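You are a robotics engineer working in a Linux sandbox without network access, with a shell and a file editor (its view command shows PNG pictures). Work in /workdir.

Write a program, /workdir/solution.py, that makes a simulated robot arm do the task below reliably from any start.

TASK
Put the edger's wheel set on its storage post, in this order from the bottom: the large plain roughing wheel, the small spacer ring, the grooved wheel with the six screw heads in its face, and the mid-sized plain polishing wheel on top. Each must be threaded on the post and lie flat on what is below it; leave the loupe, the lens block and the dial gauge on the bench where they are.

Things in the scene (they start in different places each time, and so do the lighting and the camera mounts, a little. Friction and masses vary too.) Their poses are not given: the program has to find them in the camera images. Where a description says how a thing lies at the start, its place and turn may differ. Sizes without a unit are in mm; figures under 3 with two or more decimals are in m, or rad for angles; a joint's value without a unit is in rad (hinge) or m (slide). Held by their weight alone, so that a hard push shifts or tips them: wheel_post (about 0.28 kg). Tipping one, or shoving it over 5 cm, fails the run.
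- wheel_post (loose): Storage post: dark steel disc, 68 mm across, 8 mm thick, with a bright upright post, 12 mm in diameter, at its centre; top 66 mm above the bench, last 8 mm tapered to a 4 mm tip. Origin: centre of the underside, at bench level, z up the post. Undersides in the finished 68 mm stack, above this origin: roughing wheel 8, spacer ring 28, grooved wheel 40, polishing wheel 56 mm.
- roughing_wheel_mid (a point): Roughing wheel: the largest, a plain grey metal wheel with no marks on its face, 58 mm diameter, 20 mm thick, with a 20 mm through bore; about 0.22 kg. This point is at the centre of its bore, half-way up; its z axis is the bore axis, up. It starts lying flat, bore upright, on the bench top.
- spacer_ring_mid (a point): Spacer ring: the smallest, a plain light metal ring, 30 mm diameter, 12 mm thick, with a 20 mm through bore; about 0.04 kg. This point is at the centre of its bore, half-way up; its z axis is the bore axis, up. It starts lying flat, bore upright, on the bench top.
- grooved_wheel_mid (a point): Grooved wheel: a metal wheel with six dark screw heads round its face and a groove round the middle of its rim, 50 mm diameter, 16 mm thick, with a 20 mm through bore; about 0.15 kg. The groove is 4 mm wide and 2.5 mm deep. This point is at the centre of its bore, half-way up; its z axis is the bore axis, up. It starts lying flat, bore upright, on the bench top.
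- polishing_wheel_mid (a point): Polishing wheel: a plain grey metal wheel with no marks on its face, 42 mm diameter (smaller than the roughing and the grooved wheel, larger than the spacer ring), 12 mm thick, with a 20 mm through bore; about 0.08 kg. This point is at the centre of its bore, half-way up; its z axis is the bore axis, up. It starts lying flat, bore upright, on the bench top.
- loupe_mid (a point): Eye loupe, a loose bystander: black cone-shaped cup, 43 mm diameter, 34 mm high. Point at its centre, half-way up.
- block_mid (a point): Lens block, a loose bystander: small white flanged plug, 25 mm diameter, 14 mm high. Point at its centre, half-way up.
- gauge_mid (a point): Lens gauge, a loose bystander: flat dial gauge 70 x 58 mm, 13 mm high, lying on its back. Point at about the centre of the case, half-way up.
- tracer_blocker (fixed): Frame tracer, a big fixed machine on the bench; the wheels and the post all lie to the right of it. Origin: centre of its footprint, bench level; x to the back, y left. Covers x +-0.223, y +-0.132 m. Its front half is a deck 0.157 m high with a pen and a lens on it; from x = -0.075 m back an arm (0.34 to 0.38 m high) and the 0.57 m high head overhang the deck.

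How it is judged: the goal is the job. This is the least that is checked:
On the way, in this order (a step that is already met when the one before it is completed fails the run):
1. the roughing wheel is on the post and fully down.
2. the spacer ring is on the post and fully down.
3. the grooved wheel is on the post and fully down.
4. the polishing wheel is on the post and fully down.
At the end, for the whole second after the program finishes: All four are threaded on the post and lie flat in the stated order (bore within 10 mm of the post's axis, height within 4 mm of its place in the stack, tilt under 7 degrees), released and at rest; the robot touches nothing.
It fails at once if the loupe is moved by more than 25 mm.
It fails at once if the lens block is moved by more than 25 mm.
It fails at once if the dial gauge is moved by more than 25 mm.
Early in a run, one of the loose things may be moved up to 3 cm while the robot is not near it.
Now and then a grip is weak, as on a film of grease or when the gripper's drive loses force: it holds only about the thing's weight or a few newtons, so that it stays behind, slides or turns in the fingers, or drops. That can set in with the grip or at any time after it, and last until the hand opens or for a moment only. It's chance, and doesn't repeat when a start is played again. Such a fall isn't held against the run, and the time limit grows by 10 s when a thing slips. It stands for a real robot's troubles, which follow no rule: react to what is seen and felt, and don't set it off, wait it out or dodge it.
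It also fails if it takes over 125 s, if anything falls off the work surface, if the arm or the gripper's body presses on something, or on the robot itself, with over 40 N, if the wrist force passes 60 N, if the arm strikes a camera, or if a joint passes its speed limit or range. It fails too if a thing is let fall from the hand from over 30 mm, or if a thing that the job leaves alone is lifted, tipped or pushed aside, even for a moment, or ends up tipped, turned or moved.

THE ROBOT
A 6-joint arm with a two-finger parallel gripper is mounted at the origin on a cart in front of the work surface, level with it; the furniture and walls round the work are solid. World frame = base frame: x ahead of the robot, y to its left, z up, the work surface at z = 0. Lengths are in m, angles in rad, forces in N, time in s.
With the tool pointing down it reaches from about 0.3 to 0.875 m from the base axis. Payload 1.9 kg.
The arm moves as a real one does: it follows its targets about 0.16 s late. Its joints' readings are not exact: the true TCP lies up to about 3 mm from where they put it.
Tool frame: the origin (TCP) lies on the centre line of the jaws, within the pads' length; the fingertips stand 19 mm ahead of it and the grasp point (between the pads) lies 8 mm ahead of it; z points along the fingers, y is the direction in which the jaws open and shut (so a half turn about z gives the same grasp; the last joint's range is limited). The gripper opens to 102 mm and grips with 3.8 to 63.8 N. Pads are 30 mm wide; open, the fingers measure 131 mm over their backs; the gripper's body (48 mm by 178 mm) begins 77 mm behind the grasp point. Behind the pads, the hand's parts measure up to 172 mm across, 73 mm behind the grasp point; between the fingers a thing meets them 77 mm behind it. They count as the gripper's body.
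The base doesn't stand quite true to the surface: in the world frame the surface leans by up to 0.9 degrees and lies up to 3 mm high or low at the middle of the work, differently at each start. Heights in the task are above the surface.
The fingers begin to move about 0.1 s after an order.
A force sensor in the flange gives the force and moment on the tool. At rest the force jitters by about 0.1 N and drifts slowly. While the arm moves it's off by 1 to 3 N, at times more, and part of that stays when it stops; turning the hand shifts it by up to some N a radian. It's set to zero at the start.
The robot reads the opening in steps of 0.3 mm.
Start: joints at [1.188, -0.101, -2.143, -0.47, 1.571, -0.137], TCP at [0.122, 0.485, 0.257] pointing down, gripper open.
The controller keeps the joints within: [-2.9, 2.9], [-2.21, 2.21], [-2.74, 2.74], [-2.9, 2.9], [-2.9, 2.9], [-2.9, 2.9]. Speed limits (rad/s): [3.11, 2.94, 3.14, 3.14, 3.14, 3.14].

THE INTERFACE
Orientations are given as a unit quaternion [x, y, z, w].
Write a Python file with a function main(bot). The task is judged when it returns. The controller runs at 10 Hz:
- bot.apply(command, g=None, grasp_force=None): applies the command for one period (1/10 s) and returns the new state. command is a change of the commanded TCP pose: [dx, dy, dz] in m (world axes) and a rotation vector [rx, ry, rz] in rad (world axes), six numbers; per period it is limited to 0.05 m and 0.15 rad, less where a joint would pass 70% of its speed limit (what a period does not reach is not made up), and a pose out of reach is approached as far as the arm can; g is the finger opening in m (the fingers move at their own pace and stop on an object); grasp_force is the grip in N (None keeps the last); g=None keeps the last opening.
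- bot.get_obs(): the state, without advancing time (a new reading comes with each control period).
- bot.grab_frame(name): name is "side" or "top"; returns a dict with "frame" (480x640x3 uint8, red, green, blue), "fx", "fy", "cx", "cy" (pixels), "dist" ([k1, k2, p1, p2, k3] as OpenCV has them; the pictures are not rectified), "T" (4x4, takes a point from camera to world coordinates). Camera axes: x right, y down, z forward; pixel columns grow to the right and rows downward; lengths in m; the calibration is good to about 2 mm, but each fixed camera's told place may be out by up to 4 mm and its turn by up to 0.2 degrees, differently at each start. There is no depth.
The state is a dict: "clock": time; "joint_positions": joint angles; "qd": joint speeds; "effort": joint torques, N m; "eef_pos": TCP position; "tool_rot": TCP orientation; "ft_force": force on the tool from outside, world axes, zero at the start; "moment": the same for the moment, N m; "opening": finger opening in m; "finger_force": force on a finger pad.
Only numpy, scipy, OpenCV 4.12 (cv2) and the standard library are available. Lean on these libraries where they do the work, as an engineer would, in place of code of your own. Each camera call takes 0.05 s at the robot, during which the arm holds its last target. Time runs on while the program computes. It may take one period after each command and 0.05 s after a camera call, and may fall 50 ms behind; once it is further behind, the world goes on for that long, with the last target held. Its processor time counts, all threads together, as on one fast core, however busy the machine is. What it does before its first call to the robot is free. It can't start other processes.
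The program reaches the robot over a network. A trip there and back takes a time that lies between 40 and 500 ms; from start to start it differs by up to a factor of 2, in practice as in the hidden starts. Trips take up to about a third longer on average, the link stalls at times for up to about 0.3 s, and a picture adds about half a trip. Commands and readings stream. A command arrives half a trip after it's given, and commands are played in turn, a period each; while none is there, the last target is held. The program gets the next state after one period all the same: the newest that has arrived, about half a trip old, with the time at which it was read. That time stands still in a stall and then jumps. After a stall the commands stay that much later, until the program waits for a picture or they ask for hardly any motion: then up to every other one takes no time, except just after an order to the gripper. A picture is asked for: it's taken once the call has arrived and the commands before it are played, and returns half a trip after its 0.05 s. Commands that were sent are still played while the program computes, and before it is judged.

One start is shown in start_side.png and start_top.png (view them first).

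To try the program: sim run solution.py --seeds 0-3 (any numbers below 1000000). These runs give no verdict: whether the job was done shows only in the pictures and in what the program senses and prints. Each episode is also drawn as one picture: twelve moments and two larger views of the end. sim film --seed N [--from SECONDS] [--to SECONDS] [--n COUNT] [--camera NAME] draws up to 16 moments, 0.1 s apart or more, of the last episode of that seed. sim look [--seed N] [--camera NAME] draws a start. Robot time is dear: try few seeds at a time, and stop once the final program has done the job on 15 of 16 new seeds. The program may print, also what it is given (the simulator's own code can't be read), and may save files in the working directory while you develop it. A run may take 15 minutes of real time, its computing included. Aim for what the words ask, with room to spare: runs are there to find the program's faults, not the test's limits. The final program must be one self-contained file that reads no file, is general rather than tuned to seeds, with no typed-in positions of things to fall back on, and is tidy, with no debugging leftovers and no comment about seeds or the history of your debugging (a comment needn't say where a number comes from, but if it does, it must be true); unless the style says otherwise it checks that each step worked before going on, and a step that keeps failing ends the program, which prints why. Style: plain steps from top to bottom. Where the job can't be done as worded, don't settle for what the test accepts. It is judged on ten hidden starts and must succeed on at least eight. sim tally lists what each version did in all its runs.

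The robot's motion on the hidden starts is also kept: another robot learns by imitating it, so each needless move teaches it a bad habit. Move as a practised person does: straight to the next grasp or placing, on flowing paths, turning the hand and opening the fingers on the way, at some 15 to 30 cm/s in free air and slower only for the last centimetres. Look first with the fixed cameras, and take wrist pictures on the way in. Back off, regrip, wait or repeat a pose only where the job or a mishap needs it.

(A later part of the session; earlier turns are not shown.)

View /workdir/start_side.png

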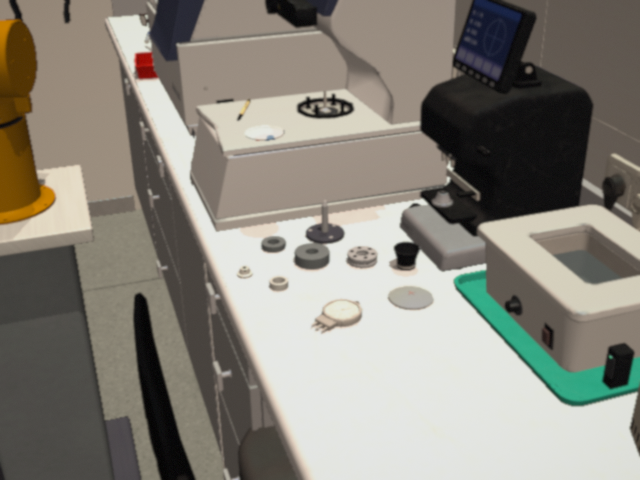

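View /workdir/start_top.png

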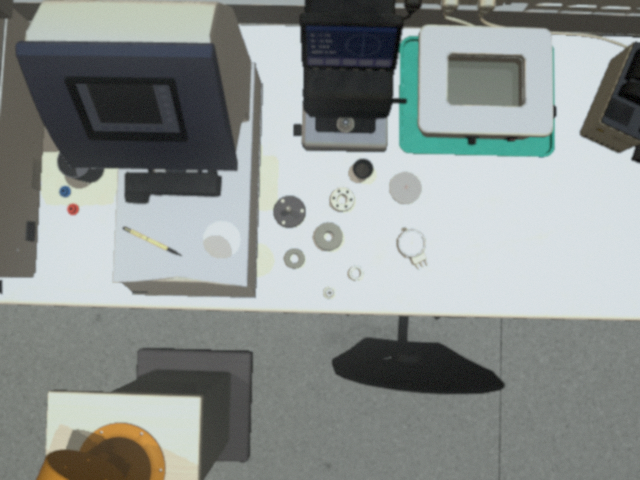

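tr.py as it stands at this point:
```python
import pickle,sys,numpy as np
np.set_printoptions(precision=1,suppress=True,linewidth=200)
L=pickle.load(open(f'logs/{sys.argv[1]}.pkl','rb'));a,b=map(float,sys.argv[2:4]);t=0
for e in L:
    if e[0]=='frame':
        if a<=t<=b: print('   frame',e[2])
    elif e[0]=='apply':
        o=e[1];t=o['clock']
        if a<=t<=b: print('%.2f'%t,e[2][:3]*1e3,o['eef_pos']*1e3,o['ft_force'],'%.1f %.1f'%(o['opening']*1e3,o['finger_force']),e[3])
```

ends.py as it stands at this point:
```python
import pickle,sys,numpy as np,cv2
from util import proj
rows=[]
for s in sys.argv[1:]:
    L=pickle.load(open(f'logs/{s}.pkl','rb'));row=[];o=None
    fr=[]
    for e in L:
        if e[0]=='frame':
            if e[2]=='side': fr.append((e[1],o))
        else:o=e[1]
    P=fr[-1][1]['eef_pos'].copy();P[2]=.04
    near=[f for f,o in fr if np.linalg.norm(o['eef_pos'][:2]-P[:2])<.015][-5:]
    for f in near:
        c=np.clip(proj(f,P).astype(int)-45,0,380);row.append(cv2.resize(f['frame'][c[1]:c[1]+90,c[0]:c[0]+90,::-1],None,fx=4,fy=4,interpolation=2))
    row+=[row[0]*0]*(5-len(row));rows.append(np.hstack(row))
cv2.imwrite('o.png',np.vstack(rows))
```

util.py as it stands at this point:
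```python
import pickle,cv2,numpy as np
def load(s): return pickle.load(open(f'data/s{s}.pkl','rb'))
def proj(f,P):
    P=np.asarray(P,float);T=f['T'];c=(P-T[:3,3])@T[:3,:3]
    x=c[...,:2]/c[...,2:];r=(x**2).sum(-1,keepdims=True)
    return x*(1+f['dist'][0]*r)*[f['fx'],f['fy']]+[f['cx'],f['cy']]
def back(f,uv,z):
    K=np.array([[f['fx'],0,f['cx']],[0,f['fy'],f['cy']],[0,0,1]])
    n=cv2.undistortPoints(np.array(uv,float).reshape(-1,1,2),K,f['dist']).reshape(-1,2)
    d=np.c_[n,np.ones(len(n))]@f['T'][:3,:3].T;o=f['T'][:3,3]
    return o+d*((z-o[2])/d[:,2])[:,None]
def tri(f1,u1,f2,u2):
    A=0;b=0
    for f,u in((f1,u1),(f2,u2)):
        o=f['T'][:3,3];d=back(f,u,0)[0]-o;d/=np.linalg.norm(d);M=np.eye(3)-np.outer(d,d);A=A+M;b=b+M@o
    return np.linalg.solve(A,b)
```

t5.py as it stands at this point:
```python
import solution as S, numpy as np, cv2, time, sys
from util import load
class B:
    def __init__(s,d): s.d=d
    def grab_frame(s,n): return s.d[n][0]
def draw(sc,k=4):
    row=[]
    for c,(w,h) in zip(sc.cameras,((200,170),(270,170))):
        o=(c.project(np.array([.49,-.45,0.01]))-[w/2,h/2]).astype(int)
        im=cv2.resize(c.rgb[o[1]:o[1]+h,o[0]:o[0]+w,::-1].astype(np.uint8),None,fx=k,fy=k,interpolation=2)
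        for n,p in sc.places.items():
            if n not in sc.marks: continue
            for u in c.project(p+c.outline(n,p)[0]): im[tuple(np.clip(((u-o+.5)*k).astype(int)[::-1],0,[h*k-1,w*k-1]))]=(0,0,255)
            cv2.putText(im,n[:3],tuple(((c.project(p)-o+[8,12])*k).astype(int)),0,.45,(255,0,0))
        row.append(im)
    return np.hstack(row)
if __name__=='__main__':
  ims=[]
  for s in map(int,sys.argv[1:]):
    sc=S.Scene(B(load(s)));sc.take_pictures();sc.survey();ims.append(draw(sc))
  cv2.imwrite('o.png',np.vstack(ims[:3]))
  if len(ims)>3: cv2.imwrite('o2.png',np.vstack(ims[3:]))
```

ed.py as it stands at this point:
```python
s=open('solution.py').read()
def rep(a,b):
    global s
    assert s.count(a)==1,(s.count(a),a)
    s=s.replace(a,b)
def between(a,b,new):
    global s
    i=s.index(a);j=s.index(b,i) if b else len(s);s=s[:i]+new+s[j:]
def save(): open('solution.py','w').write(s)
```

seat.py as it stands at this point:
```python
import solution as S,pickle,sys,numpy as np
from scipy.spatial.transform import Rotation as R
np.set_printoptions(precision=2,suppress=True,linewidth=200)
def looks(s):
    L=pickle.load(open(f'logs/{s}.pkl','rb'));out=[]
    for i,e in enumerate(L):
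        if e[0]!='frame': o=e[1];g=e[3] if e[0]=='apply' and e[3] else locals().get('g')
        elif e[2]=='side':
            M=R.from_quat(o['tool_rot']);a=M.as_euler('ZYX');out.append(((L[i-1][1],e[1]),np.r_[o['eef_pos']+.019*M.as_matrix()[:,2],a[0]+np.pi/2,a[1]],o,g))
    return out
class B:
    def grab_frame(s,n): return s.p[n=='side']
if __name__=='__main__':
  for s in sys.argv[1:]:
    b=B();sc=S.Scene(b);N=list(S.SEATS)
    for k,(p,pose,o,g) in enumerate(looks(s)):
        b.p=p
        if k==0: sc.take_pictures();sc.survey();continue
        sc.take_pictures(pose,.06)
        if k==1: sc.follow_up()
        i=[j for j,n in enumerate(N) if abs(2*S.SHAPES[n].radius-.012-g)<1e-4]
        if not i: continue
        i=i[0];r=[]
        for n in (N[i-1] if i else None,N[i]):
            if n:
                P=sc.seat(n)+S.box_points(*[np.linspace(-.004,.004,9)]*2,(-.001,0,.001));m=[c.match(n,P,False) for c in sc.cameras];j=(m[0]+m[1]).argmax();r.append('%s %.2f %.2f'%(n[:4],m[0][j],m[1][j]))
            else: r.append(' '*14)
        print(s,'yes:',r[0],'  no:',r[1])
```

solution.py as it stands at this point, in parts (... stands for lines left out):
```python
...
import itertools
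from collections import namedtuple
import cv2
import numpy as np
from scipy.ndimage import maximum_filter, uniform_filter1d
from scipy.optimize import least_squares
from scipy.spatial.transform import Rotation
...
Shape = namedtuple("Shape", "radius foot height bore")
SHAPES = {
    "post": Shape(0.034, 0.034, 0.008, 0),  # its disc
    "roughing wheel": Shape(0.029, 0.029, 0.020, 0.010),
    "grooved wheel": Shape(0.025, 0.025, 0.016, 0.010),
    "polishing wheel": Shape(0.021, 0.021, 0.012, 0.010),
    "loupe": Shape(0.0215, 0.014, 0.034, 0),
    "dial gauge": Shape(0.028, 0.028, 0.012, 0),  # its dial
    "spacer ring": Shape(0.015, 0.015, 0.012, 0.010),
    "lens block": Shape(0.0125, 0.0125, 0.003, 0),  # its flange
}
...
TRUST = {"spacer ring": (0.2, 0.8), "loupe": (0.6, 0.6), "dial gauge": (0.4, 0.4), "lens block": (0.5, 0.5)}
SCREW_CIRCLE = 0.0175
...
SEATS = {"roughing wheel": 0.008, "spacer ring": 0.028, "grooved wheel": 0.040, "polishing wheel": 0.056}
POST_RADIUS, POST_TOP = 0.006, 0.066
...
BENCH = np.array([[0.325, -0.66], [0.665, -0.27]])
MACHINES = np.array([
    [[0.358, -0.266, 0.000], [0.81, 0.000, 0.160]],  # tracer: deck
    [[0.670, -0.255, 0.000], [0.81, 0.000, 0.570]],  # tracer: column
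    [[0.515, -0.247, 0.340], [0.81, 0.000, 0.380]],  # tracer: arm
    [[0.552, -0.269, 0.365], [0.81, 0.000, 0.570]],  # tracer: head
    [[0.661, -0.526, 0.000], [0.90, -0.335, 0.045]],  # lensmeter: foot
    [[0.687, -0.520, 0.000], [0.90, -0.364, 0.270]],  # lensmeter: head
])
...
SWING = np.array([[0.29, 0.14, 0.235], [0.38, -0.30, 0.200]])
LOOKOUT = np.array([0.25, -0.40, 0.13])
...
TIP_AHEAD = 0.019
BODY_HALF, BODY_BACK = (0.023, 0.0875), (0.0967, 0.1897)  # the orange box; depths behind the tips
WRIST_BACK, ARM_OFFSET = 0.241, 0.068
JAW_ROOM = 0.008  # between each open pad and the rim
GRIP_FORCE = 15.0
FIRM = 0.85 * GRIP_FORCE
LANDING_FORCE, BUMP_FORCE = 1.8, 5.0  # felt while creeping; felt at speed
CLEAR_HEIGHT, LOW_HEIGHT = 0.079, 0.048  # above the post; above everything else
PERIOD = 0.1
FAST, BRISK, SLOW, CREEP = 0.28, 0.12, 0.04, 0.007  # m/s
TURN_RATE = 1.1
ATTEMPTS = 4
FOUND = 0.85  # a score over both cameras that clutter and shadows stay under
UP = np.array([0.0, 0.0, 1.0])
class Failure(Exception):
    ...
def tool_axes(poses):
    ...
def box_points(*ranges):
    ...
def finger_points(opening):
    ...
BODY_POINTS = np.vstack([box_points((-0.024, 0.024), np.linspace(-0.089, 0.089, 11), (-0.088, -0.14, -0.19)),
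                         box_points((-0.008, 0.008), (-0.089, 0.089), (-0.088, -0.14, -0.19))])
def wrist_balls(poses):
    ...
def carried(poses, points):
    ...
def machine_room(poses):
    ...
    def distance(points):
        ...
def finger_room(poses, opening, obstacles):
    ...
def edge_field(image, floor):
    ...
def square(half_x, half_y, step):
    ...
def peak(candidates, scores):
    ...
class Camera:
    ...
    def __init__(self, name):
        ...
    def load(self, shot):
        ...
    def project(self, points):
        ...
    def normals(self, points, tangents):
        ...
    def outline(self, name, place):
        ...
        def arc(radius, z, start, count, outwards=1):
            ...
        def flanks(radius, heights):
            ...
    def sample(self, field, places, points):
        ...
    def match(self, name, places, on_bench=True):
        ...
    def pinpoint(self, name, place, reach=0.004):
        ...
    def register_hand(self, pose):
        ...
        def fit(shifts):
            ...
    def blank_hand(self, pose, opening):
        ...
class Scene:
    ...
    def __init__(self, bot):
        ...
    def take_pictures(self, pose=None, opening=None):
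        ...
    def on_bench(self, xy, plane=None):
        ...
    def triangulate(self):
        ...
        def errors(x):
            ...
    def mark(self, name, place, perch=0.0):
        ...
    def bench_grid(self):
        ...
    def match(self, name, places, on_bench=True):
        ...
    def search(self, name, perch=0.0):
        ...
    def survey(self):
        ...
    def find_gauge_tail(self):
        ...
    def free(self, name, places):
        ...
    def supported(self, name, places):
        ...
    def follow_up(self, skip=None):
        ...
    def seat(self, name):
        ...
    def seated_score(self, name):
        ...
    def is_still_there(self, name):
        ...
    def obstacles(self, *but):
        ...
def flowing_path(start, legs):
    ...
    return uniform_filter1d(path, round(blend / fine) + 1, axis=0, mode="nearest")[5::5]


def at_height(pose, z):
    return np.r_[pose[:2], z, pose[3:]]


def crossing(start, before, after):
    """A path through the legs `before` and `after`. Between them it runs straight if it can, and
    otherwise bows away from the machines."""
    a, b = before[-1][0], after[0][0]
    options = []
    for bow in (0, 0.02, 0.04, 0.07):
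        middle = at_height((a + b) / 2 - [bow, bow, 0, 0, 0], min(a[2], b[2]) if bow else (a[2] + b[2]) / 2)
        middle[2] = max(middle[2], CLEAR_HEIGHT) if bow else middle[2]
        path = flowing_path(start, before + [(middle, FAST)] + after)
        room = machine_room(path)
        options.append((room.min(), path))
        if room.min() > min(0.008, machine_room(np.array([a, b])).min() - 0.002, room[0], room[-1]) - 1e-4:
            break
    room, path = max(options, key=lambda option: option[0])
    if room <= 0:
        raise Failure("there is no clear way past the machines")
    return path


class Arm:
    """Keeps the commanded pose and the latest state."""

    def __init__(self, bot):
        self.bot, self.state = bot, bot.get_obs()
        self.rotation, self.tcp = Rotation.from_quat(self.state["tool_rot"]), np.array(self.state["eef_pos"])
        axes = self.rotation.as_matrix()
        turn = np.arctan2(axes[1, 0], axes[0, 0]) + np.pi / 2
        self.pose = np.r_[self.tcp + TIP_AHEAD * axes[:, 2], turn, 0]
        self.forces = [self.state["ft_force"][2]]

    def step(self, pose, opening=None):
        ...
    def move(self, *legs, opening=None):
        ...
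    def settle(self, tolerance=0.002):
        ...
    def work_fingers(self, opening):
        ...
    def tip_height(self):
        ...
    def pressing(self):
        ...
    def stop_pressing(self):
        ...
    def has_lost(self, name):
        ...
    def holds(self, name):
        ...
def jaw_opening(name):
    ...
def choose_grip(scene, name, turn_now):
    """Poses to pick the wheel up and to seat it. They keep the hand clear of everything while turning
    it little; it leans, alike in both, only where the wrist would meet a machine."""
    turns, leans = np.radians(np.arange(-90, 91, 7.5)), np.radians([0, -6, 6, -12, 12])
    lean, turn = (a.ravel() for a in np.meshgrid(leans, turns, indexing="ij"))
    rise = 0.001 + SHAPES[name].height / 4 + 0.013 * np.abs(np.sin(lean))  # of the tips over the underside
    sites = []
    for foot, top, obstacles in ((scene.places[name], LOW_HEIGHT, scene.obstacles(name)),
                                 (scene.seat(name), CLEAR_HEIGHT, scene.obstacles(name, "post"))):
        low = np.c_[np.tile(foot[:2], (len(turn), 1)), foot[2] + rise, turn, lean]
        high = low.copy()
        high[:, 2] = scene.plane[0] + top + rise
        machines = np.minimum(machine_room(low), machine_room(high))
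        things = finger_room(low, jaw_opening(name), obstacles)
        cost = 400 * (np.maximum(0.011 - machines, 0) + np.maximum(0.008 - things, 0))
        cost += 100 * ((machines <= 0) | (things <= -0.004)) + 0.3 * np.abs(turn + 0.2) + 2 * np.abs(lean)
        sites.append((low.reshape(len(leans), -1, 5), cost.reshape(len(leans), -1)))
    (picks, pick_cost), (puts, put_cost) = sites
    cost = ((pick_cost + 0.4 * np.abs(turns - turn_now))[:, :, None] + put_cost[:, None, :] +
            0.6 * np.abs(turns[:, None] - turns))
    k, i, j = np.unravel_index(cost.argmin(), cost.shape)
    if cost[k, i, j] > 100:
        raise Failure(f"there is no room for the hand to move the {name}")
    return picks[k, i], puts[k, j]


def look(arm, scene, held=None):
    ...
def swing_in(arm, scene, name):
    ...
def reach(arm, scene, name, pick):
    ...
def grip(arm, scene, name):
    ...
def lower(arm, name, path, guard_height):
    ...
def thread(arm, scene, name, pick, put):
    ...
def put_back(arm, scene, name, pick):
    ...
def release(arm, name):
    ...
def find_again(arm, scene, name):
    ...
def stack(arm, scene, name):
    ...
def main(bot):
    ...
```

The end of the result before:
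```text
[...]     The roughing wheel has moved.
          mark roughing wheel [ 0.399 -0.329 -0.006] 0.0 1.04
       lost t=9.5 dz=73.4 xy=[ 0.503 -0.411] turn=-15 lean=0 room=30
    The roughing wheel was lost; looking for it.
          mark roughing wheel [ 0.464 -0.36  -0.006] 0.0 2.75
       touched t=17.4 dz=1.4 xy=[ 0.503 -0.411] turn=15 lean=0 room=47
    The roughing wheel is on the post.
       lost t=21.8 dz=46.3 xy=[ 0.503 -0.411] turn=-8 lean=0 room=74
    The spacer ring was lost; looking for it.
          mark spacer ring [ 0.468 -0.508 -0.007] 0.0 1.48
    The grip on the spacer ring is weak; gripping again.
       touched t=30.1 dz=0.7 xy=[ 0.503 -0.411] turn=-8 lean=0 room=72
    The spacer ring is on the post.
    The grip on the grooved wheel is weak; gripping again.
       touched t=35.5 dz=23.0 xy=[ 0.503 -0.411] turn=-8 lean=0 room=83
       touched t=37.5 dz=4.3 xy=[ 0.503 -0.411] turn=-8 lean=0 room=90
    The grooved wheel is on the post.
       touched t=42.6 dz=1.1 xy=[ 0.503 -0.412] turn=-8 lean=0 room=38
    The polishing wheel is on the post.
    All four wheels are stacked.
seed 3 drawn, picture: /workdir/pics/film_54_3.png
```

```bash
cd /workdir; python3 tr.py i3 30.3 38.2; python3 - <<'E'
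import pickle,numpy as np
for s in ['i3',4,20,7,0]:
    L=pickle.load(open(f'logs/{s}.pkl','rb'));t=np.array([e[1]['clock'] for e in L if e[0]!='frame']);d=np.diff(t);print(s,[(round(a,1),round(b,2)) for a,b in zip(t.tolist(),d.tolist()) if b>.35])
E
python3 ends.py i3
```

View /workdir/pics/film_54_3.png

```text
30.33 [0. 0. 0.] [ 503.5 -410.6   47.3] [-1.6 -2.7 -0.6] 33.5 0.0 None
   frame top
   frame side
30.68 [-0.  -0.   2.9] [ 503.2 -410.3   48.1] [-1.6 -2.3 -0.8] 46.0 0.0 None
30.77 [0.  0.  7.6] [ 502.9 -410.    48.6] [-1.4 -2.3 -0.7] 46.0 0.0 None
30.87 [-1.2 -0.6 11.4] [ 502.7 -409.8   51.2] [-1.3 -2.1 -1.3] 46.0 0.0 None
30.97 [-6.9 -3.1 11.5] [ 502.6 -409.7   58.6] [-1.7 -2.1 -1. ] 46.0 0.0 0.066
31.07 [-13.   -5.9   9.4] [ 501.4 -410.5   70.6] [ 0.4 -2.2 -0.7] 52.6 0.0 0.066
31.17 [-19.   -8.6   4.4] [ 495.6 -413.4   80.9] [-1.  -2.8 -0.6] 64.1 0.0 0.066
31.27 [-24.4 -11.1  -0.2] [ 482.2 -420.1   91. ] [-1.1 -1.3 -0.8] 65.8 0.0 0.066
31.38 [-21.4  -9.7  -4. ] [ 463.  -428.7   95.3] [ 0.7 -1.5 -0.8] 66.1 0.0 0.066
31.47 [-15.3  -6.9  -8.5] [ 442.2 -438.2   95.4] [-1.3 -1.5 -1.3] 66.1 0.0 0.066
31.57 [ -9.2  -4.2 -12.1] [ 421.1 -448.2   92.2] [-1.1 -3.   0.7] 66.1 0.0 0.066
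31.67 [ -3.2  -1.4 -13.8] [ 405.2 -456.    85.3] [-1.5 -1.9  0.6] 66.1 0.0 0.066
31.77 [  0.    0.  -13.3] [ 395.  -460.4   73.8] [-1.6 -3.9 -0.4] 66.1 0.0 0.066
31.88 [ 0.   0.  -9.8] [ 390.  -462.1   58.8] [-1.6 -1.9 -1.4] 66.1 0.0 0.066
31.98 [ 0.   0.  -6.5] [ 388.6 -461.8   45.3] [-1.5 -2.4 -0.5] 66.1 0.0 0.066
32.07 [ 0.   0.  -4.5] [ 388.1 -460.9   35. ] [-1.6 -2.  -1.3] 66.1 0.0 0.066
32.17 [ 0.   0.  -2.6] [ 388.3 -461.3   27.5] [-2.  -2.  -0.6] 66.1 0.0 0.066
32.27 [ 0.  0. -1.] [ 388.7 -461.8   23.5] [-2.  -2.1 -0.8] 66.1 0.0 0.066
32.37 [ 0.   0.  -0.2] [ 389.  -461.9   21.2] [-2.5 -3.1 -0.7] 66.1 0.0 0.066
32.47 [0. 0. 0.] [ 389.2 -461.9   20. ] [-2.3 -2.3 -0.2] 66.1 0.0 None
32.57 [0. 0. 0.] [ 389.5 -461.9   19.6] [-2.5 -2.7 -0.3] 66.1 0.0 0.038000000000000006
   frame top
   frame side
32.96 [0. 0. 0.] [ 389.6 -461.9   19.3] [-1.5 -2.4  0.6] 48.6 6.1 0.038000000000000006
33.07 [0. 0. 0.] [ 389.6 -461.8   19.1] [-1.5 -2.1  0.7] 48.6 5.9 0.038000000000000006
33.17 [0. 0. 0.] [ 389.6 -461.8   19.1] [-1.5 -2.   0.8] 48.6 5.9 0.066
33.26 [0. 0. 0.] [ 389.6 -461.8   19. ] [-1.9 -2.1  0.3] 53.5 0.0 0.066
33.37 [0. 0. 0.] [ 389.6 -461.8   19. ] [-1.7 -2.   0.1] 64.6 0.0 0.066
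33.47 [0. 0. 0.] [ 389.5 -461.7   19. ] [-2.  -2.3  0.1] 65.8 0.0 0.038000000000000006
33.57 [0. 0. 0.] [ 389.5 -461.7   19. ] [-1.6 -2.2 -0.1] 59.5 0.0 0.038000000000000006
33.66 [0. 0. 0.] [ 389.5 -461.7   19. ] [-1.9 -2.1 -0.2] 48.6 15.0 0.038000000000000006
33.76 [-0.   0.   2.3] [ 389.5 -461.7   19. ] [-1.9 -2.2 -0.1] 48.6 15.0 None
33.86 [ 0.  -2.   6.1] [ 389.5 -461.7   19. ] [-1.7 -2.  -0.7] 48.6 15.0 None
33.96 [ 0.  -2.   9.9] [ 389.2 -461.2   20.2] [-1.5 -2.2 -2.4] 48.6 15.0 None
34.07 [ 2.8 -0.7 13.6] [ 389.4 -461.8   26.2] [-0.6 -1.8 -3. ] 48.6 15.0 None
34.16 [ 7.9  1.6 15.6] [ 390.2 -463.9   35.8] [-1.8 -2.5 -3.4] 48.6 15.0 None
34.27 [12.5  3.6 13.7] [ 393.  -466.    50.7] [-1.7 -2.8 -3.2] 48.6 15.0 None
34.36 [16.4  5.4  9.9] [ 399.5 -465.7   64.8] [-2.3 -2.6 -2.1] 48.6 15.0 None
34.47 [18.5  8.4  6.2] [ 412.7 -462.6   80.2] [-2.3 -2.4 -2.3] 48.6 15.0 None
34.56 [17.3  7.8  2.6] [ 427.2 -457.8   90. ] [-2.1 -2.4 -2.3] 48.6 15.0 None
34.67 [15.2  6.9 -0.2] [ 446.4 -449.5   97. ] [-1.5 -2.3 -1.7] 48.6 15.0 None
34.76 [11.4  5.1 -1.2] [ 462.6 -441.8   99.5] [-2.4 -2.4 -2.1] 48.6 15.0 None
34.86 [ 7.5  3.4 -2.2] [ 477.7 -434.1   98.8] [-1.7 -1.9 -2.4] 48.6 15.0 None
34.97 [ 3.6  1.6 -3.1] [ 490.  -427.9   96.4] [-1.2 -2.  -1.8] 48.6 15.0 None
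35.06 [ 0.3  0.1 -3.9] [ 496.9 -424.7   94.3] [-2.  -1.4 -1.8] 48.6 15.0 None
35.16 [ 0.   0.  -4.4] [ 500.6 -422.7   91.2] [-2.2 -2.  -1.9] 48.6 15.0 None
35.26 [ 0.   0.  -5.1] [ 501.9 -422.6   87.9] [-2.2 -1.9 -2.2] 48.6 15.0 None
35.37 [ 0.   0.  -5.6] [ 503.1 -423.8   85.1] [-3.2 -1.8 11.2] 48.6 15.0 None
35.47 [ 0.   0.  13.2] [ 503.9 -425.4   82.3] [-5.1 -5.4 13.2] 48.6 15.0 None
35.57 [ 0.   0.1 -0.3] [ 503.8 -425.4   80.3] [-0.4 -6.5  7.2] 48.6 15.0 None
35.66 [ 0.   0.3 -0.7] [ 502.8 -423.5   82.4] [-1.6 -2.9 -1.9] 48.6 15.0 None
35.77 [ 0.   0.6 -1.1] [ 503.  -423.4   86. ] [-1.  -2.6 -1.6] 48.6 15.0 None
35.86 [ 0.   0.8 -1.5] [ 503.  -422.7   85.8] [-0.8 -2.7 -2.5] 48.6 15.0 None
35.96 [ 0.   0.9 -1.8] [ 502.7 -421.5   84.3] [-1.8 -2.2 -2. ] 48.6 15.0 None
36.06 [ 0.   0.9 -1.8] [ 502.7 -420.6   82.7] [-1.3 -2.4 -1.7] 48.6 15.0 None
36.17 [ 0.   0.9 -1.8] [ 502.8 -419.7   80.7] [-2.3 -2.3 -2.2] 48.6 15.0 None
36.27 [ 0.   0.9 -1.8] [ 502.8 -418.8   78.9] [-1.8 -2.3 -1.9] 48.6 15.0 None
36.37 [ 0.   0.9 -1.8] [ 502.9 -417.9   77.2] [-2.  -1.8 -1.5] 48.6 15.0 None
36.47 [ 0.   0.9 -1.8] [ 502.9 -417.1   75.5] [-2.1 -2.5 -1.6] 48.6 15.0 None
36.57 [ 0.   0.9 -1.8] [ 502.9 -416.2   73.7] [-1.7 -2.2 -1.7] 48.6 15.0 None
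36.67 [ 0.   0.9 -1.8] [ 502.9 -415.3   72. ] [-1.8 -2.4 -1.4] 48.6 15.0 None
36.76 [ 0.   0.9 -1.8] [ 502.9 -414.5   70.3] [-1.7 -2.7 -1.7] 48.6 15.0 None
36.87 [ 0.   0.8 -1.7] [ 502.9 -413.5   68.4] [-2.4 -2.5 -1.9] 48.6 15.0 None
36.96 [ 0.   0.6 -1.3] [ 502.9 -412.7   66.8] [-1.4 -2.6 -1.5] 48.6 15.0 None
37.07 [ 0.   0.4 -0.8] [ 502.9 -411.8   65. ] [-1.5 -2.4 -1.6] 48.6 15.0 None
37.16 [ 0.   0.2 -0.4] [ 503.  -411.4   64.1] [-1.3 -2.7  1. ] 48.6 15.0 None
37.26 [ 0.  0. -0.] [ 503.4 -411.4   63.9] [-1.9 -2.8  2.9] 48.6 15.0 None
37.36 [ 0.   0.  -0.7] [ 503.4 -411.4   63.7] [-2.  -3.2  5.2] 48.6 15.0 None
37.46 [0.  0.  3.1] [ 503.5 -411.4   63.6] [-2.4 -3.3  6.5] 48.6 15.0 None
37.57 [0. 0. 0.] [ 503.5 -411.4   63.6] [-2.5 -3.3  5.3] 48.6 15.0 0.066
37.66 [0. 0. 0.] [ 503.1 -410.7   63.7] [-0.9 -2.6 -0.3] 53.5 0.0 None
   frame top
   frame side
38.06 [0.  0.  2.9] [ 502.8 -410.1   64.4] [-2.3 -2.4 -0.8] 66.1 0.0 None
38.16 [0.4 0.4 7.2] [ 502.7 -409.9   64.9] [-2.  -2.8 -1. ] 66.1 0.0 None
i3 [(0.0, 2.12), (7.9, 0.42), (11.4, 0.37), (13.8, 0.37), (17.7, 0.51), (32.6, 0.39), (37.7, 0.4), (39.8, 0.36), (42.8, 0.36)]
4 [(0.0, 1.65), (6.4, 0.38), (8.2, 0.42), (12.5, 0.38), (14.8, 0.37), (18.4, 0.45), (21.0, 0.38), (24.7, 0.36), (26.8, 0.37), (30.0, 0.36)]
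20 [(0.0, 1.21), (5.8, 0.59), (7.8, 0.42), (11.8, 0.47), (14.1, 0.43), (17.8, 0.45), (20.3, 0.5), (24.4, 0.5), (26.3, 0.46), (29.0, 0.42), (32.6, 0.5)]
7 [(0.0, 0.79), (5.1, 0.48), (6.9, 0.47), (10.8, 0.43), (13.3, 0.54), (17.2, 0.45), (19.8, 0.43), (23.6, 0.42), (26.3, 0.43), (30.2, 0.5)]
0 [(0.0, 0.62), (5.3, 0.53), (7.1, 0.44), (11.1, 0.47), (13.6, 0.46), (14.7, 0.48), (16.6, 0.51), (18.8, 0.49), (22.7, 0.56), (25.4, 0.66), (29.4, 0.57), (31.8, 0.72), (35.3, 0.51)]
```

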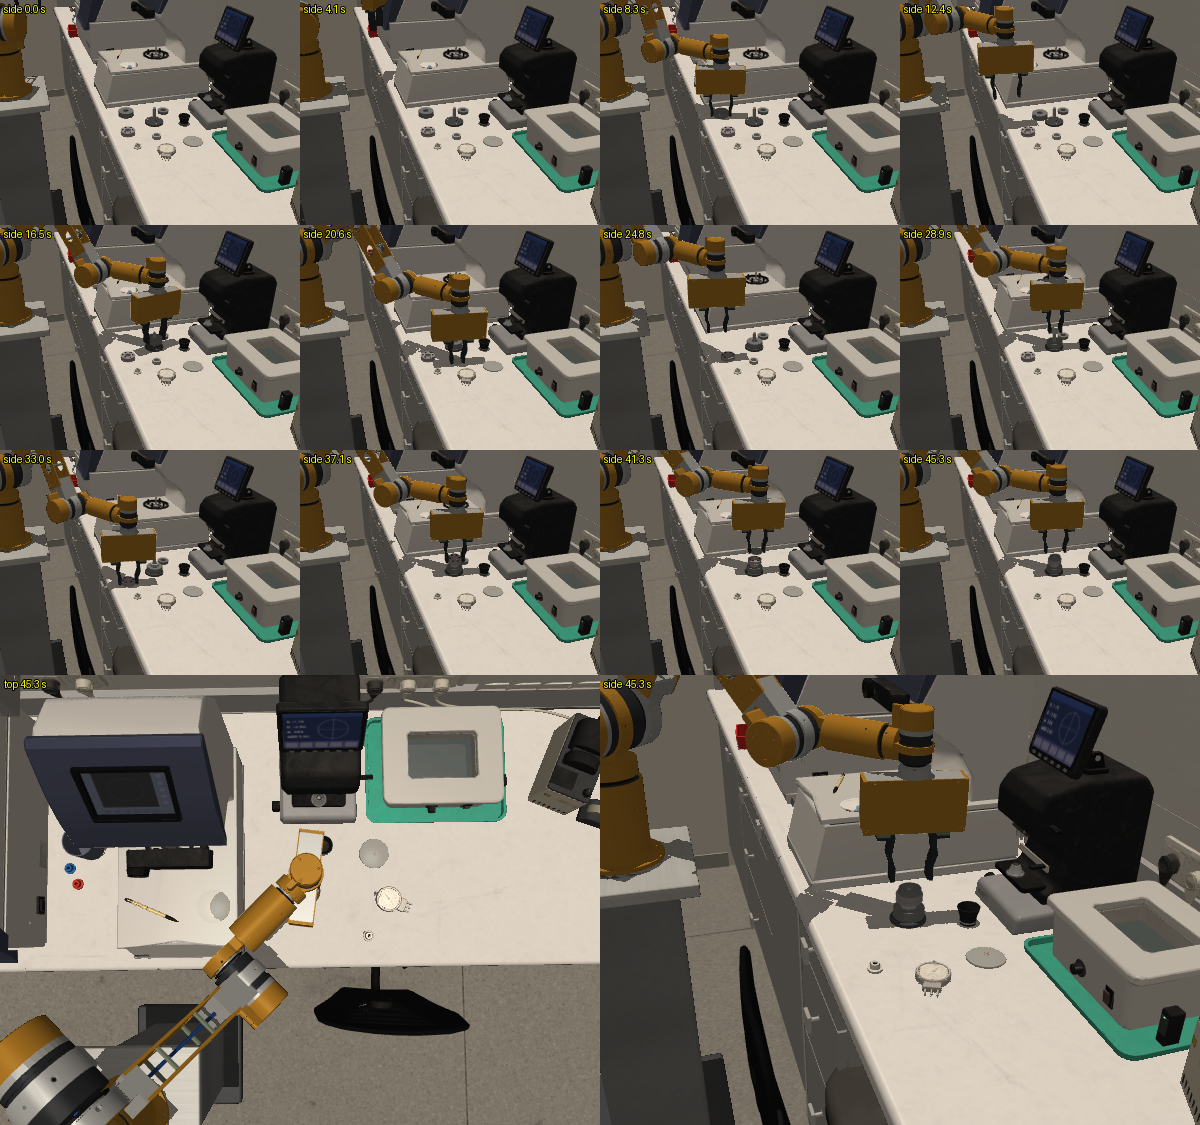

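```bash
cd /workdir; cat > dry.py <<'E'
import solution as S,numpy as np,pickle,copy,io,contextlib,time
from util import load
from t5 import B
from scipy.spatial.transform import Rotation as R
rng=np.random.default_rng(0);S.look=lambda *a,**k:None
class Bot:
    def __init__(s): s.p=np.array([.1216,.4848,.2573]);s.g=.102;s.ff=0;s.max=np.zeros(2)
    def get_obs(s): return dict(eef_pos=s.p.copy(),tool_rot=[.78845,.6151,0,0],ft_force=np.array([0,0,s.fz() if hasattr(s,'fz') else 0]),opening=s.g,finger_force=s.ff,clock=0)
    def apply(s,c,g,f):
        s.p+=c[:3];s.max=np.maximum(s.max,[np.linalg.norm(c[:3]),np.linalg.norm(c[3:])]);D=2*S.SHAPES[s.name].radius
        if g is not None: s.g,s.ff=(D,15) if g<D else (g,0)
        return s.get_obs()
out=[]
for s in range(40):
  sc0=S.Scene(B(load(s)));sc0.take_pictures();sc0.survey()
  for c in sc0.cameras:c.hand_shifts=[0];c.rgb=c.edges=c.shade=None
  sc0.bot=None
  for rep in range(6):
    sc=copy.deepcopy(sc0);sc.confirmed=set(S.SHAPES)
    if rep:
        n=['post',*S.SEATS][rep-1]
        for _ in range(50):
            a=rng.uniform(0,7);p=sc.places[n]+rng.uniform(.015,.03)*np.array([np.cos(a),np.sin(a),0]);o=sc.obstacles(n)
            if (np.hypot(*(o[:,:2]-p[:2]).T)-o[:,3]-S.SHAPES[n].radius).min()>.015 and p[1]<-.305 and .35<p[0]<.625: sc.places[n]=p;break
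    b=Bot();arm=S.Arm(b);rec=[];st=arm.step
    b.fz=lambda: 9*(b.ff>0 and np.linalg.norm(arm.pose[:2]-sc.places['post'][:2])<.001 and arm.pose[2]<sc.seat(b.name)[2]+.007)
    def step(p,o=None): st(p,o);rec.append((p,b.g,b.ff))
    arm.step=step;m=[1,1,1]
    try:
      with contextlib.redirect_stdout(io.StringIO()):
        for i,n in enumerate(S.SEATS):
            b.name=n
            if i==0:S.swing_in(arm,sc,n)
            ob=sc.obstacles(n);pole=np.r_[sc.places['post']+[0,0,.066],.006];ob=np.vstack([ob,pole]);S.stack(arm,sc,n)
            ob[0,3]=.029 if i else .034
            P=np.array([r[0] for r in rec]);m[0]=min(m[0],S.machine_room(P).min())
            for p,g,ff in rec:
                if p[2]>.1: continue
                over=np.linalg.norm(p[:2]-pole[:2])
                m[1]=min(m[1],S.finger_room(p[None],g,ob[1:] if over<.002 else ob)[0])
                if ff and over>.002: m[2]=min(m[2],np.maximum(np.hypot(*(ob[:,:2]-p[:2]).T)-ob[:,3]-S.SHAPES[n].radius,p[2]-.008-ob[:,2]).min())
            rec.clear()
    except S.Failure as e: print(s,rep,e,sc.places[n],sc.places['post']);continue
    out.append([s,rep,*np.array(m)*1e3,*b.max])
out=np.array(out);np.set_printoptions(precision=3,suppress=True)
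for k in(2,3,4): print(out[np.argsort(out[:,k])[:8]])
print(len(out),out[:,5:].max(0))
E
python3 dry.py
cat > tm.py <<'E'
import sys,time,numpy as np
import solution as S
from util import load
from t5 import B
d=load(3)
if sys.argv[1]=='1':
    for _ in range(2): np.ones(4_000_000)
t=time.process_time();sc=S.Scene(B(d));sc.take_pictures();sc.survey();print(sys.argv[1],round(time.process_time()-t,2))
E
for i in 0 1 0 1 0 1; do python3 tm.py $i; done
```

```text
2 0 there is no clear way past the machines [ 0.47047668 -0.44791564 -0.00169161] [ 6.10500422e-01 -3.28271780e-01 -9.16846354e-06]
2 2 there is no clear way past the machines [ 0.4623046  -0.46699427 -0.00169161] [ 6.10500422e-01 -3.28271780e-01 -9.16846354e-06]
2 3 there is no clear way past the machines [ 0.47047668 -0.44791564 -0.00169161] [ 6.10500422e-01 -3.28271780e-01 -9.16846354e-06]
2 4 there is no clear way past the machines [ 0.47047668 -0.44791564 -0.00169161] [ 6.10500422e-01 -3.28271780e-01 -9.16846354e-06]
2 5 there is no clear way past the machines [ 0.47047668 -0.44791564 -0.00169161] [ 6.10500422e-01 -3.28271780e-01 -9.16846354e-06]
15 5 there is no clear way past the machines [ 6.22168808e-01 -3.10720848e-01  1.80570398e-04] [ 0.45068884 -0.37586549 -0.00061442]
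23 2 there is no clear way past the machines [ 0.60146688 -0.32523659  0.00087406] [ 0.48825217 -0.33176912  0.00081041]
[[19.     2.     0.969  6.984  5.494  0.028  0.11 ]
 [19.     3.     0.969  6.984  4.374  0.028  0.11 ]
 [19.     0.     0.969  6.984  5.494  0.028  0.11 ]
 [19.     4.     1.362  7.791  5.494  0.028  0.11 ]
 [19.     5.     2.276  7.791  5.54   0.028  0.11 ]
 [19.     1.     3.54   6.984  6.19   0.028  0.11 ]
 [23.     3.     3.802  7.881  5.173  0.028  0.11 ]
 [23.     4.     3.802  7.881  5.6    0.028  0.11 ]]
[[39.     5.    10.247  1.034  5.57   0.028  0.11 ]
 [22.     5.    12.947  1.301  5.706  0.028  0.11 ]
 [21.     4.    10.813  3.797  4.788  0.028  0.11 ]
 [34.     3.    19.64   4.033  5.455  0.028  0.11 ]
 [ 8.     2.    21.358  6.1    5.569  0.028  0.11 ]
 [17.     5.    10.263  6.535  5.487  0.028  0.11 ]
 [33.     4.    20.208  6.67   4.56   0.028  0.11 ]
 [27.     1.    21.803  6.781  4.05   0.028  0.106]]
[[26.     2.    10.829  7.596  4.033  0.028  0.11 ]
 [26.     0.    10.829  7.596  4.033  0.028  0.11 ]
 [26.     5.    10.829  7.596  4.033  0.028  0.11 ]
 [26.     4.    10.829  7.596  4.033  0.028  0.11 ]
 [ 6.     1.    20.406  9.     4.043  0.028  0.11 ]
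 [27.     1.    21.803  6.781  4.05   0.028  0.106]
 [25.     0.    10.157  9.     4.1    0.028  0.11 ]
 [25.     5.     6.162  9.     4.1    0.028  0.11 ]]
233 [0.028 0.11 ]
0 0.29
1 0.25
0 0.26
1 0.25
0 0.32
1 0.22
```

```bash
cd /workdir; python3 - <<'E'
from ed import *
between("def crossing","class Arm",'''def crossing(start, before, after):
    """A path through the legs `before` and `after`. Between them it runs straight if it can. Otherwise it
    bows away from the machines, and turns the hand only once it is in the open."""
    a, b = before[-1][0], after[0][0]
    detours = [[]]
    for size, slant in itertools.product((0.02, 0.04, 0.07), (1.0, 0.3)):
        bow = np.array([-size, -size * slant, 0, 0, 0])
        out, back = (np.r_[(a + share * (b - a))[:3], end[3:]] + bow for share, end in ((0.25, a), (0.75, b)))
        for pose in (out, back):
            pose[2] = max(pose[2], min(CLEAR_HEIGHT + 0.005, max(a[2], b[2])))
        detours += [[(out + back) / 2], [out, back]]
    ends = np.array([start] + [pose for pose, _ in before + after])
    wanted = min(0.008, machine_room(ends).min() - 0.002)
    options = []
    for detour in detours:
        path = flowing_path(start, before + [(pose, FAST) for pose in detour] + after)
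        options.append((machine_room(path).min(), path))
        if options[-1][0] > wanted:
            break
    room, path = max(options, key=lambda option: option[0])
    if room <= 0:
        raise Failure("there is no clear way past the machines")
    return path


''')
between("    turns, leans =","    (picks, pick_cost)",'''    turns, leans = np.radians(np.arange(-90, 91, 5)), np.radians([0, -6, 6, -12, 12, 16])
    lean, turn = (a.ravel() for a in np.meshgrid(leans, turns, indexing="ij"))
    rise = 0.001 + SHAPES[name].height / 4 + 0.013 * np.abs(np.sin(lean))  # of the tips over the underside
    sites = []
    for foot, lift, obstacles in ((scene.places[name], 0, scene.obstacles(name)),
                                  (scene.seat(name), rise, scene.obstacles(name, "post"))):
        low = np.c_[np.tile(foot[:2], (len(turn), 1)), foot[2] + rise, turn, lean]
        high = low.copy()
        high[:, 2] = scene.plane[0] + CLEAR_HEIGHT + lift
        machines = np.minimum(machine_room(low), machine_room(high))
        things = finger_room(low, jaw_opening(name), obstacles)
        cost = 400 * (np.maximum(0.011 - machines, 0) + np.maximum(0.008 - things, 0))
        cost += 100 * ((machines <= 0) | (things <= -0.004)) + 0.3 * np.abs(turn + 0.2) + 2 * np.abs(lean)
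        sites.append((low.reshape(len(leans), -1, 5), cost.reshape(len(leans), -1)))
''')
save()
E
python3 dry.py; python3 - <<'E'
import solution as S,numpy as np
np.set_printoptions(linewidth=220)
T=np.radians(np.arange(-60,61,5));print('   ',np.degrees(T).round().astype(int))
for xy in((.61,-.328),(.62,-.312),(.625,-.35)):
  print(xy)
  for l in(0,6,12,16,20):
    P=np.array([[*xy,z,t,np.radians(l)] for t in T for z in(.015,.05,.088)]);print('%3d'%l,(S.machine_room(P).reshape(-1,3).min(1)*1e3).round().astype(int))
E
```

```text
15 5 there is no room for the hand to move the polishing wheel [ 6.22168808e-01 -3.10720848e-01  1.80570398e-04] [ 0.45068884 -0.37586549 -0.00061442]
19 0 there is no room for the hand to move the polishing wheel [ 0.61834453 -0.32766298  0.00213014] [ 0.47952925 -0.44274458 -0.00081026]
19 1 there is no room for the hand to move the polishing wheel [ 0.61834453 -0.32766298  0.00213014] [ 0.48524045 -0.46389229 -0.00081026]
19 2 there is no room for the hand to move the polishing wheel [ 0.61834453 -0.32766298  0.00213014] [ 0.47952925 -0.44274458 -0.00081026]
19 3 there is no room for the hand to move the polishing wheel [ 0.61834453 -0.32766298  0.00213014] [ 0.47952925 -0.44274458 -0.00081026]
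19 4 there is no room for the hand to move the polishing wheel [ 0.61834453 -0.32766298  0.00213014] [ 0.47952925 -0.44274458 -0.00081026]
39 3 there is no room for the hand to move the spacer ring [ 0.61583344 -0.325212    0.00171378] [ 5.03280887e-01 -4.28021757e-01 -5.80847377e-05]
[[ 2.     3.     1.096  8.509  8.741  0.028  0.11 ]
 [ 2.     0.     1.096  8.509  8.785  0.028  0.11 ]
 [ 2.     2.     1.096  9.     8.785  0.028  0.11 ]
 [ 2.     4.     1.096  8.276  8.785  0.028  0.11 ]
 [ 2.     5.     1.096  8.509  8.785  0.028  0.11 ]
 [19.     5.     4.462  7.936  5.54   0.028  0.11 ]
 [12.     3.     5.507  8.279  4.369  0.028  0.11 ]
 [12.     1.     5.507  7.801  5.018  0.028  0.11 ]]
[[22.     5.    10.691  1.254  5.706  0.028  0.11 ]
 [34.     3.    22.152  4.575  5.455  0.028  0.11 ]
 [39.     5.     9.156  4.655  5.57   0.028  0.11 ]
 [21.     4.    13.118  5.537  4.788  0.028  0.11 ]
 [33.     4.    23.127  6.67   4.56   0.028  0.11 ]
 [27.     1.    18.124  6.781  4.05   0.028  0.106]
 [27.     5.    15.651  6.786  4.125  0.028  0.106]
 [17.     5.     8.977  6.797  5.487  0.028  0.11 ]]
[[26.     0.    10.829  7.596  4.033  0.028  0.11 ]
 [26.     5.    10.829  7.596  4.033  0.028  0.11 ]
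 [26.     4.    10.829  7.596  4.033  0.028  0.11 ]
 [26.     2.    10.829  7.596  4.033  0.028  0.11 ]
 [ 6.     1.    20.406  8.58   4.043  0.028  0.11 ]
 [27.     1.    18.124  6.781  4.05   0.028  0.106]
 [25.     2.    13.068  9.     4.1    0.028  0.11 ]
 [25.     0.    13.068  9.     4.1    0.028  0.11 ]]
233 [0.028 0.11 ]
    [-60 -55 -50 -45 -40 -35 -30 -25 -20 -15 -10  -5   0   5  10  15  20  25  30  35  40  45  50  55  60]
(0.61, -0.328)
  0 [-16 -16 -16 -16 -16 -16 -16 -16 -16 -16 -16 -16 -16 -16 -16 -16 -16 -16 -16 -16 -16 -16 -16 -16 -16]
  6 [  0   0   0   0   0   0   0   0   0   0  -1  -2  -2  -3  -4  -6  -8  -9 -11 -13 -14 -16 -18 -19 -21]
 12 [  0   0   0   0   1   0   0   0   0   0   0   0   0   0   0   0   1   1  -2  -5  -9 -12 -16 -19 -22]
 16 [  0   0   0   0   2   1   0   0   0   0   0   0   0   0   0   0   0   0   0  -2  -6 -10 -14 -19 -23]
 20 [  0   0   0   4   2   1   0   0   0   0   0   0   0   0   0   0   0   0  -4 -10 -16 -21 -25 -30 -34]
(0.62, -0.312)
  0 [-23 -23 -23 -23 -23 -23 -23 -23 -23 -23 -23 -23 -23 -23 -23 -23 -23 -23 -23 -23 -23 -23 -23 -23 -23]
  6 [ -8  -9  -9 -10 -10 -11 -11 -11 -13 -14 -15 -16 -17 -18 -19 -20 -22 -23 -25 -27 -29 -31 -32 -34 -34]
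 12 [  0   0   0   0   0   0   0   0   0   0   0   0  -2  -3  -6  -9 -11 -14 -16 -19 -22 -26 -29 -32 -33]
 16 [  0   0   0   0   0   0   0   0   0   0   0   0   0   0   0  -1  -4  -7 -11 -16 -20 -24 -28 -32 -34]
 20 [  0   0   0   0   0   0   0   0   0   0   0   0   0   0   0   0   0  -6 -13 -19 -24 -30 -34 -33 -33]
(0.625, -0.35)
  0 [-9 -9 -9 -9 -9 -9 -9 -9 -9 -9 -9 -9 -9 -9 -9 -9 -9 -9 -9 -9 -9 -9 -9 -9 -9]
  6 [  0   0   0   0   0   0   0   0   0   0   0   0   0   0   0   0   0  -1  -3  -5  -6  -8 -10 -11 -13]
 12 [  0   0   0   0   0   0   0   0   0   0   0   0   0   0   0   0   0   0   0  -3  -7 -10 -14 -16 -19]
 16 [  0   0   0   0   0   0   0   0   0   0   0   0   0   0   0   0   0  -2  -8 -13 -18 -23 -27 -31 -34]
 20 [  0   0   0   0   0   0   0   0   0   0   0   0   0   0   0   0  -3 -11 -17 -23 -29 -34 -34 -34 -34]
```

```bash
cd /workdir; cat > geo.py <<'E'
from seat import *
import cv2
cams=[]
for s in [0,2,4,11,20,23,25,5,7,29]:
    b=B();sc=S.Scene(b);Lk=looks(s)
    for p,pose,o,g in Lk[1:4]: b.p=p;sc.take_pictures(pose,.06)
    b.p=Lk[0][0];sc.take_pictures();cams.append(sc.cameras)
def panel(ci,fn,ar,br,lab):
    A,Bv=np.meshgrid(np.arange(*ar,.0004),np.arange(br[1],br[0],-.0004));P=fn(A,Bv)
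    ims=[cv2.remap(c[ci].rgb,c[ci].project(P).astype(np.float32),None,1,borderValue=(np.nan,)*3) for c in cams]
    im=(255*(np.nan_to_num(np.nanmean(ims,0))/255)**.6).astype(np.uint8)[...,::-1].copy()
    for a in np.arange(ar[0],ar[1],.02):
        for bb in np.arange(br[0],br[1],.02): cv2.circle(im,(round((a-ar[0])/.0004),round((br[1]-bb)/.0004)),1,(0,0,255),-1);cv2.putText(im,'%.2f'%bb,(0,round((br[1]-bb)/.0004)),0,.4,(0,0,255))
        cv2.putText(im,'%.2f'%a,(round((a-ar[0])/.0004)-15,12),0,.4,(0,0,255))
    cv2.putText(im,lab,(200,40),0,.6,(0,160,0),2);return im
sy=lambda y:(lambda A,Bv:np.stack([A,0*A+y,Bv],-1));tz=lambda z:(lambda A,Bv:np.stack([A,Bv,0*A+z],-1))
r=[[panel(1,sy(-.37),(.6,.84),(.04,.28),'side y=-.37'),panel(1,sy(-.247),(.44,.68),(.18,.42),'side y=-.247'),panel(1,sy(-.258),(.5,.74),(0,.24),'side y=-.258')],
[panel(0,tz(.21),(.6,.84),(-.48,-.24),'top z=.21'),panel(0,tz(.365),(.44,.68),(-.34,-.10),'top z=.365'),panel(0,tz(.155),(.5,.74),(-.4,-.16),'top z=.155')]]
cv2.imwrite('o.png',np.vstack([np.hstack([i[:600,:600] for i in x]) for x in r]))
E
python3 geo.py 2>/dev/null
```

View /workdir/o.png

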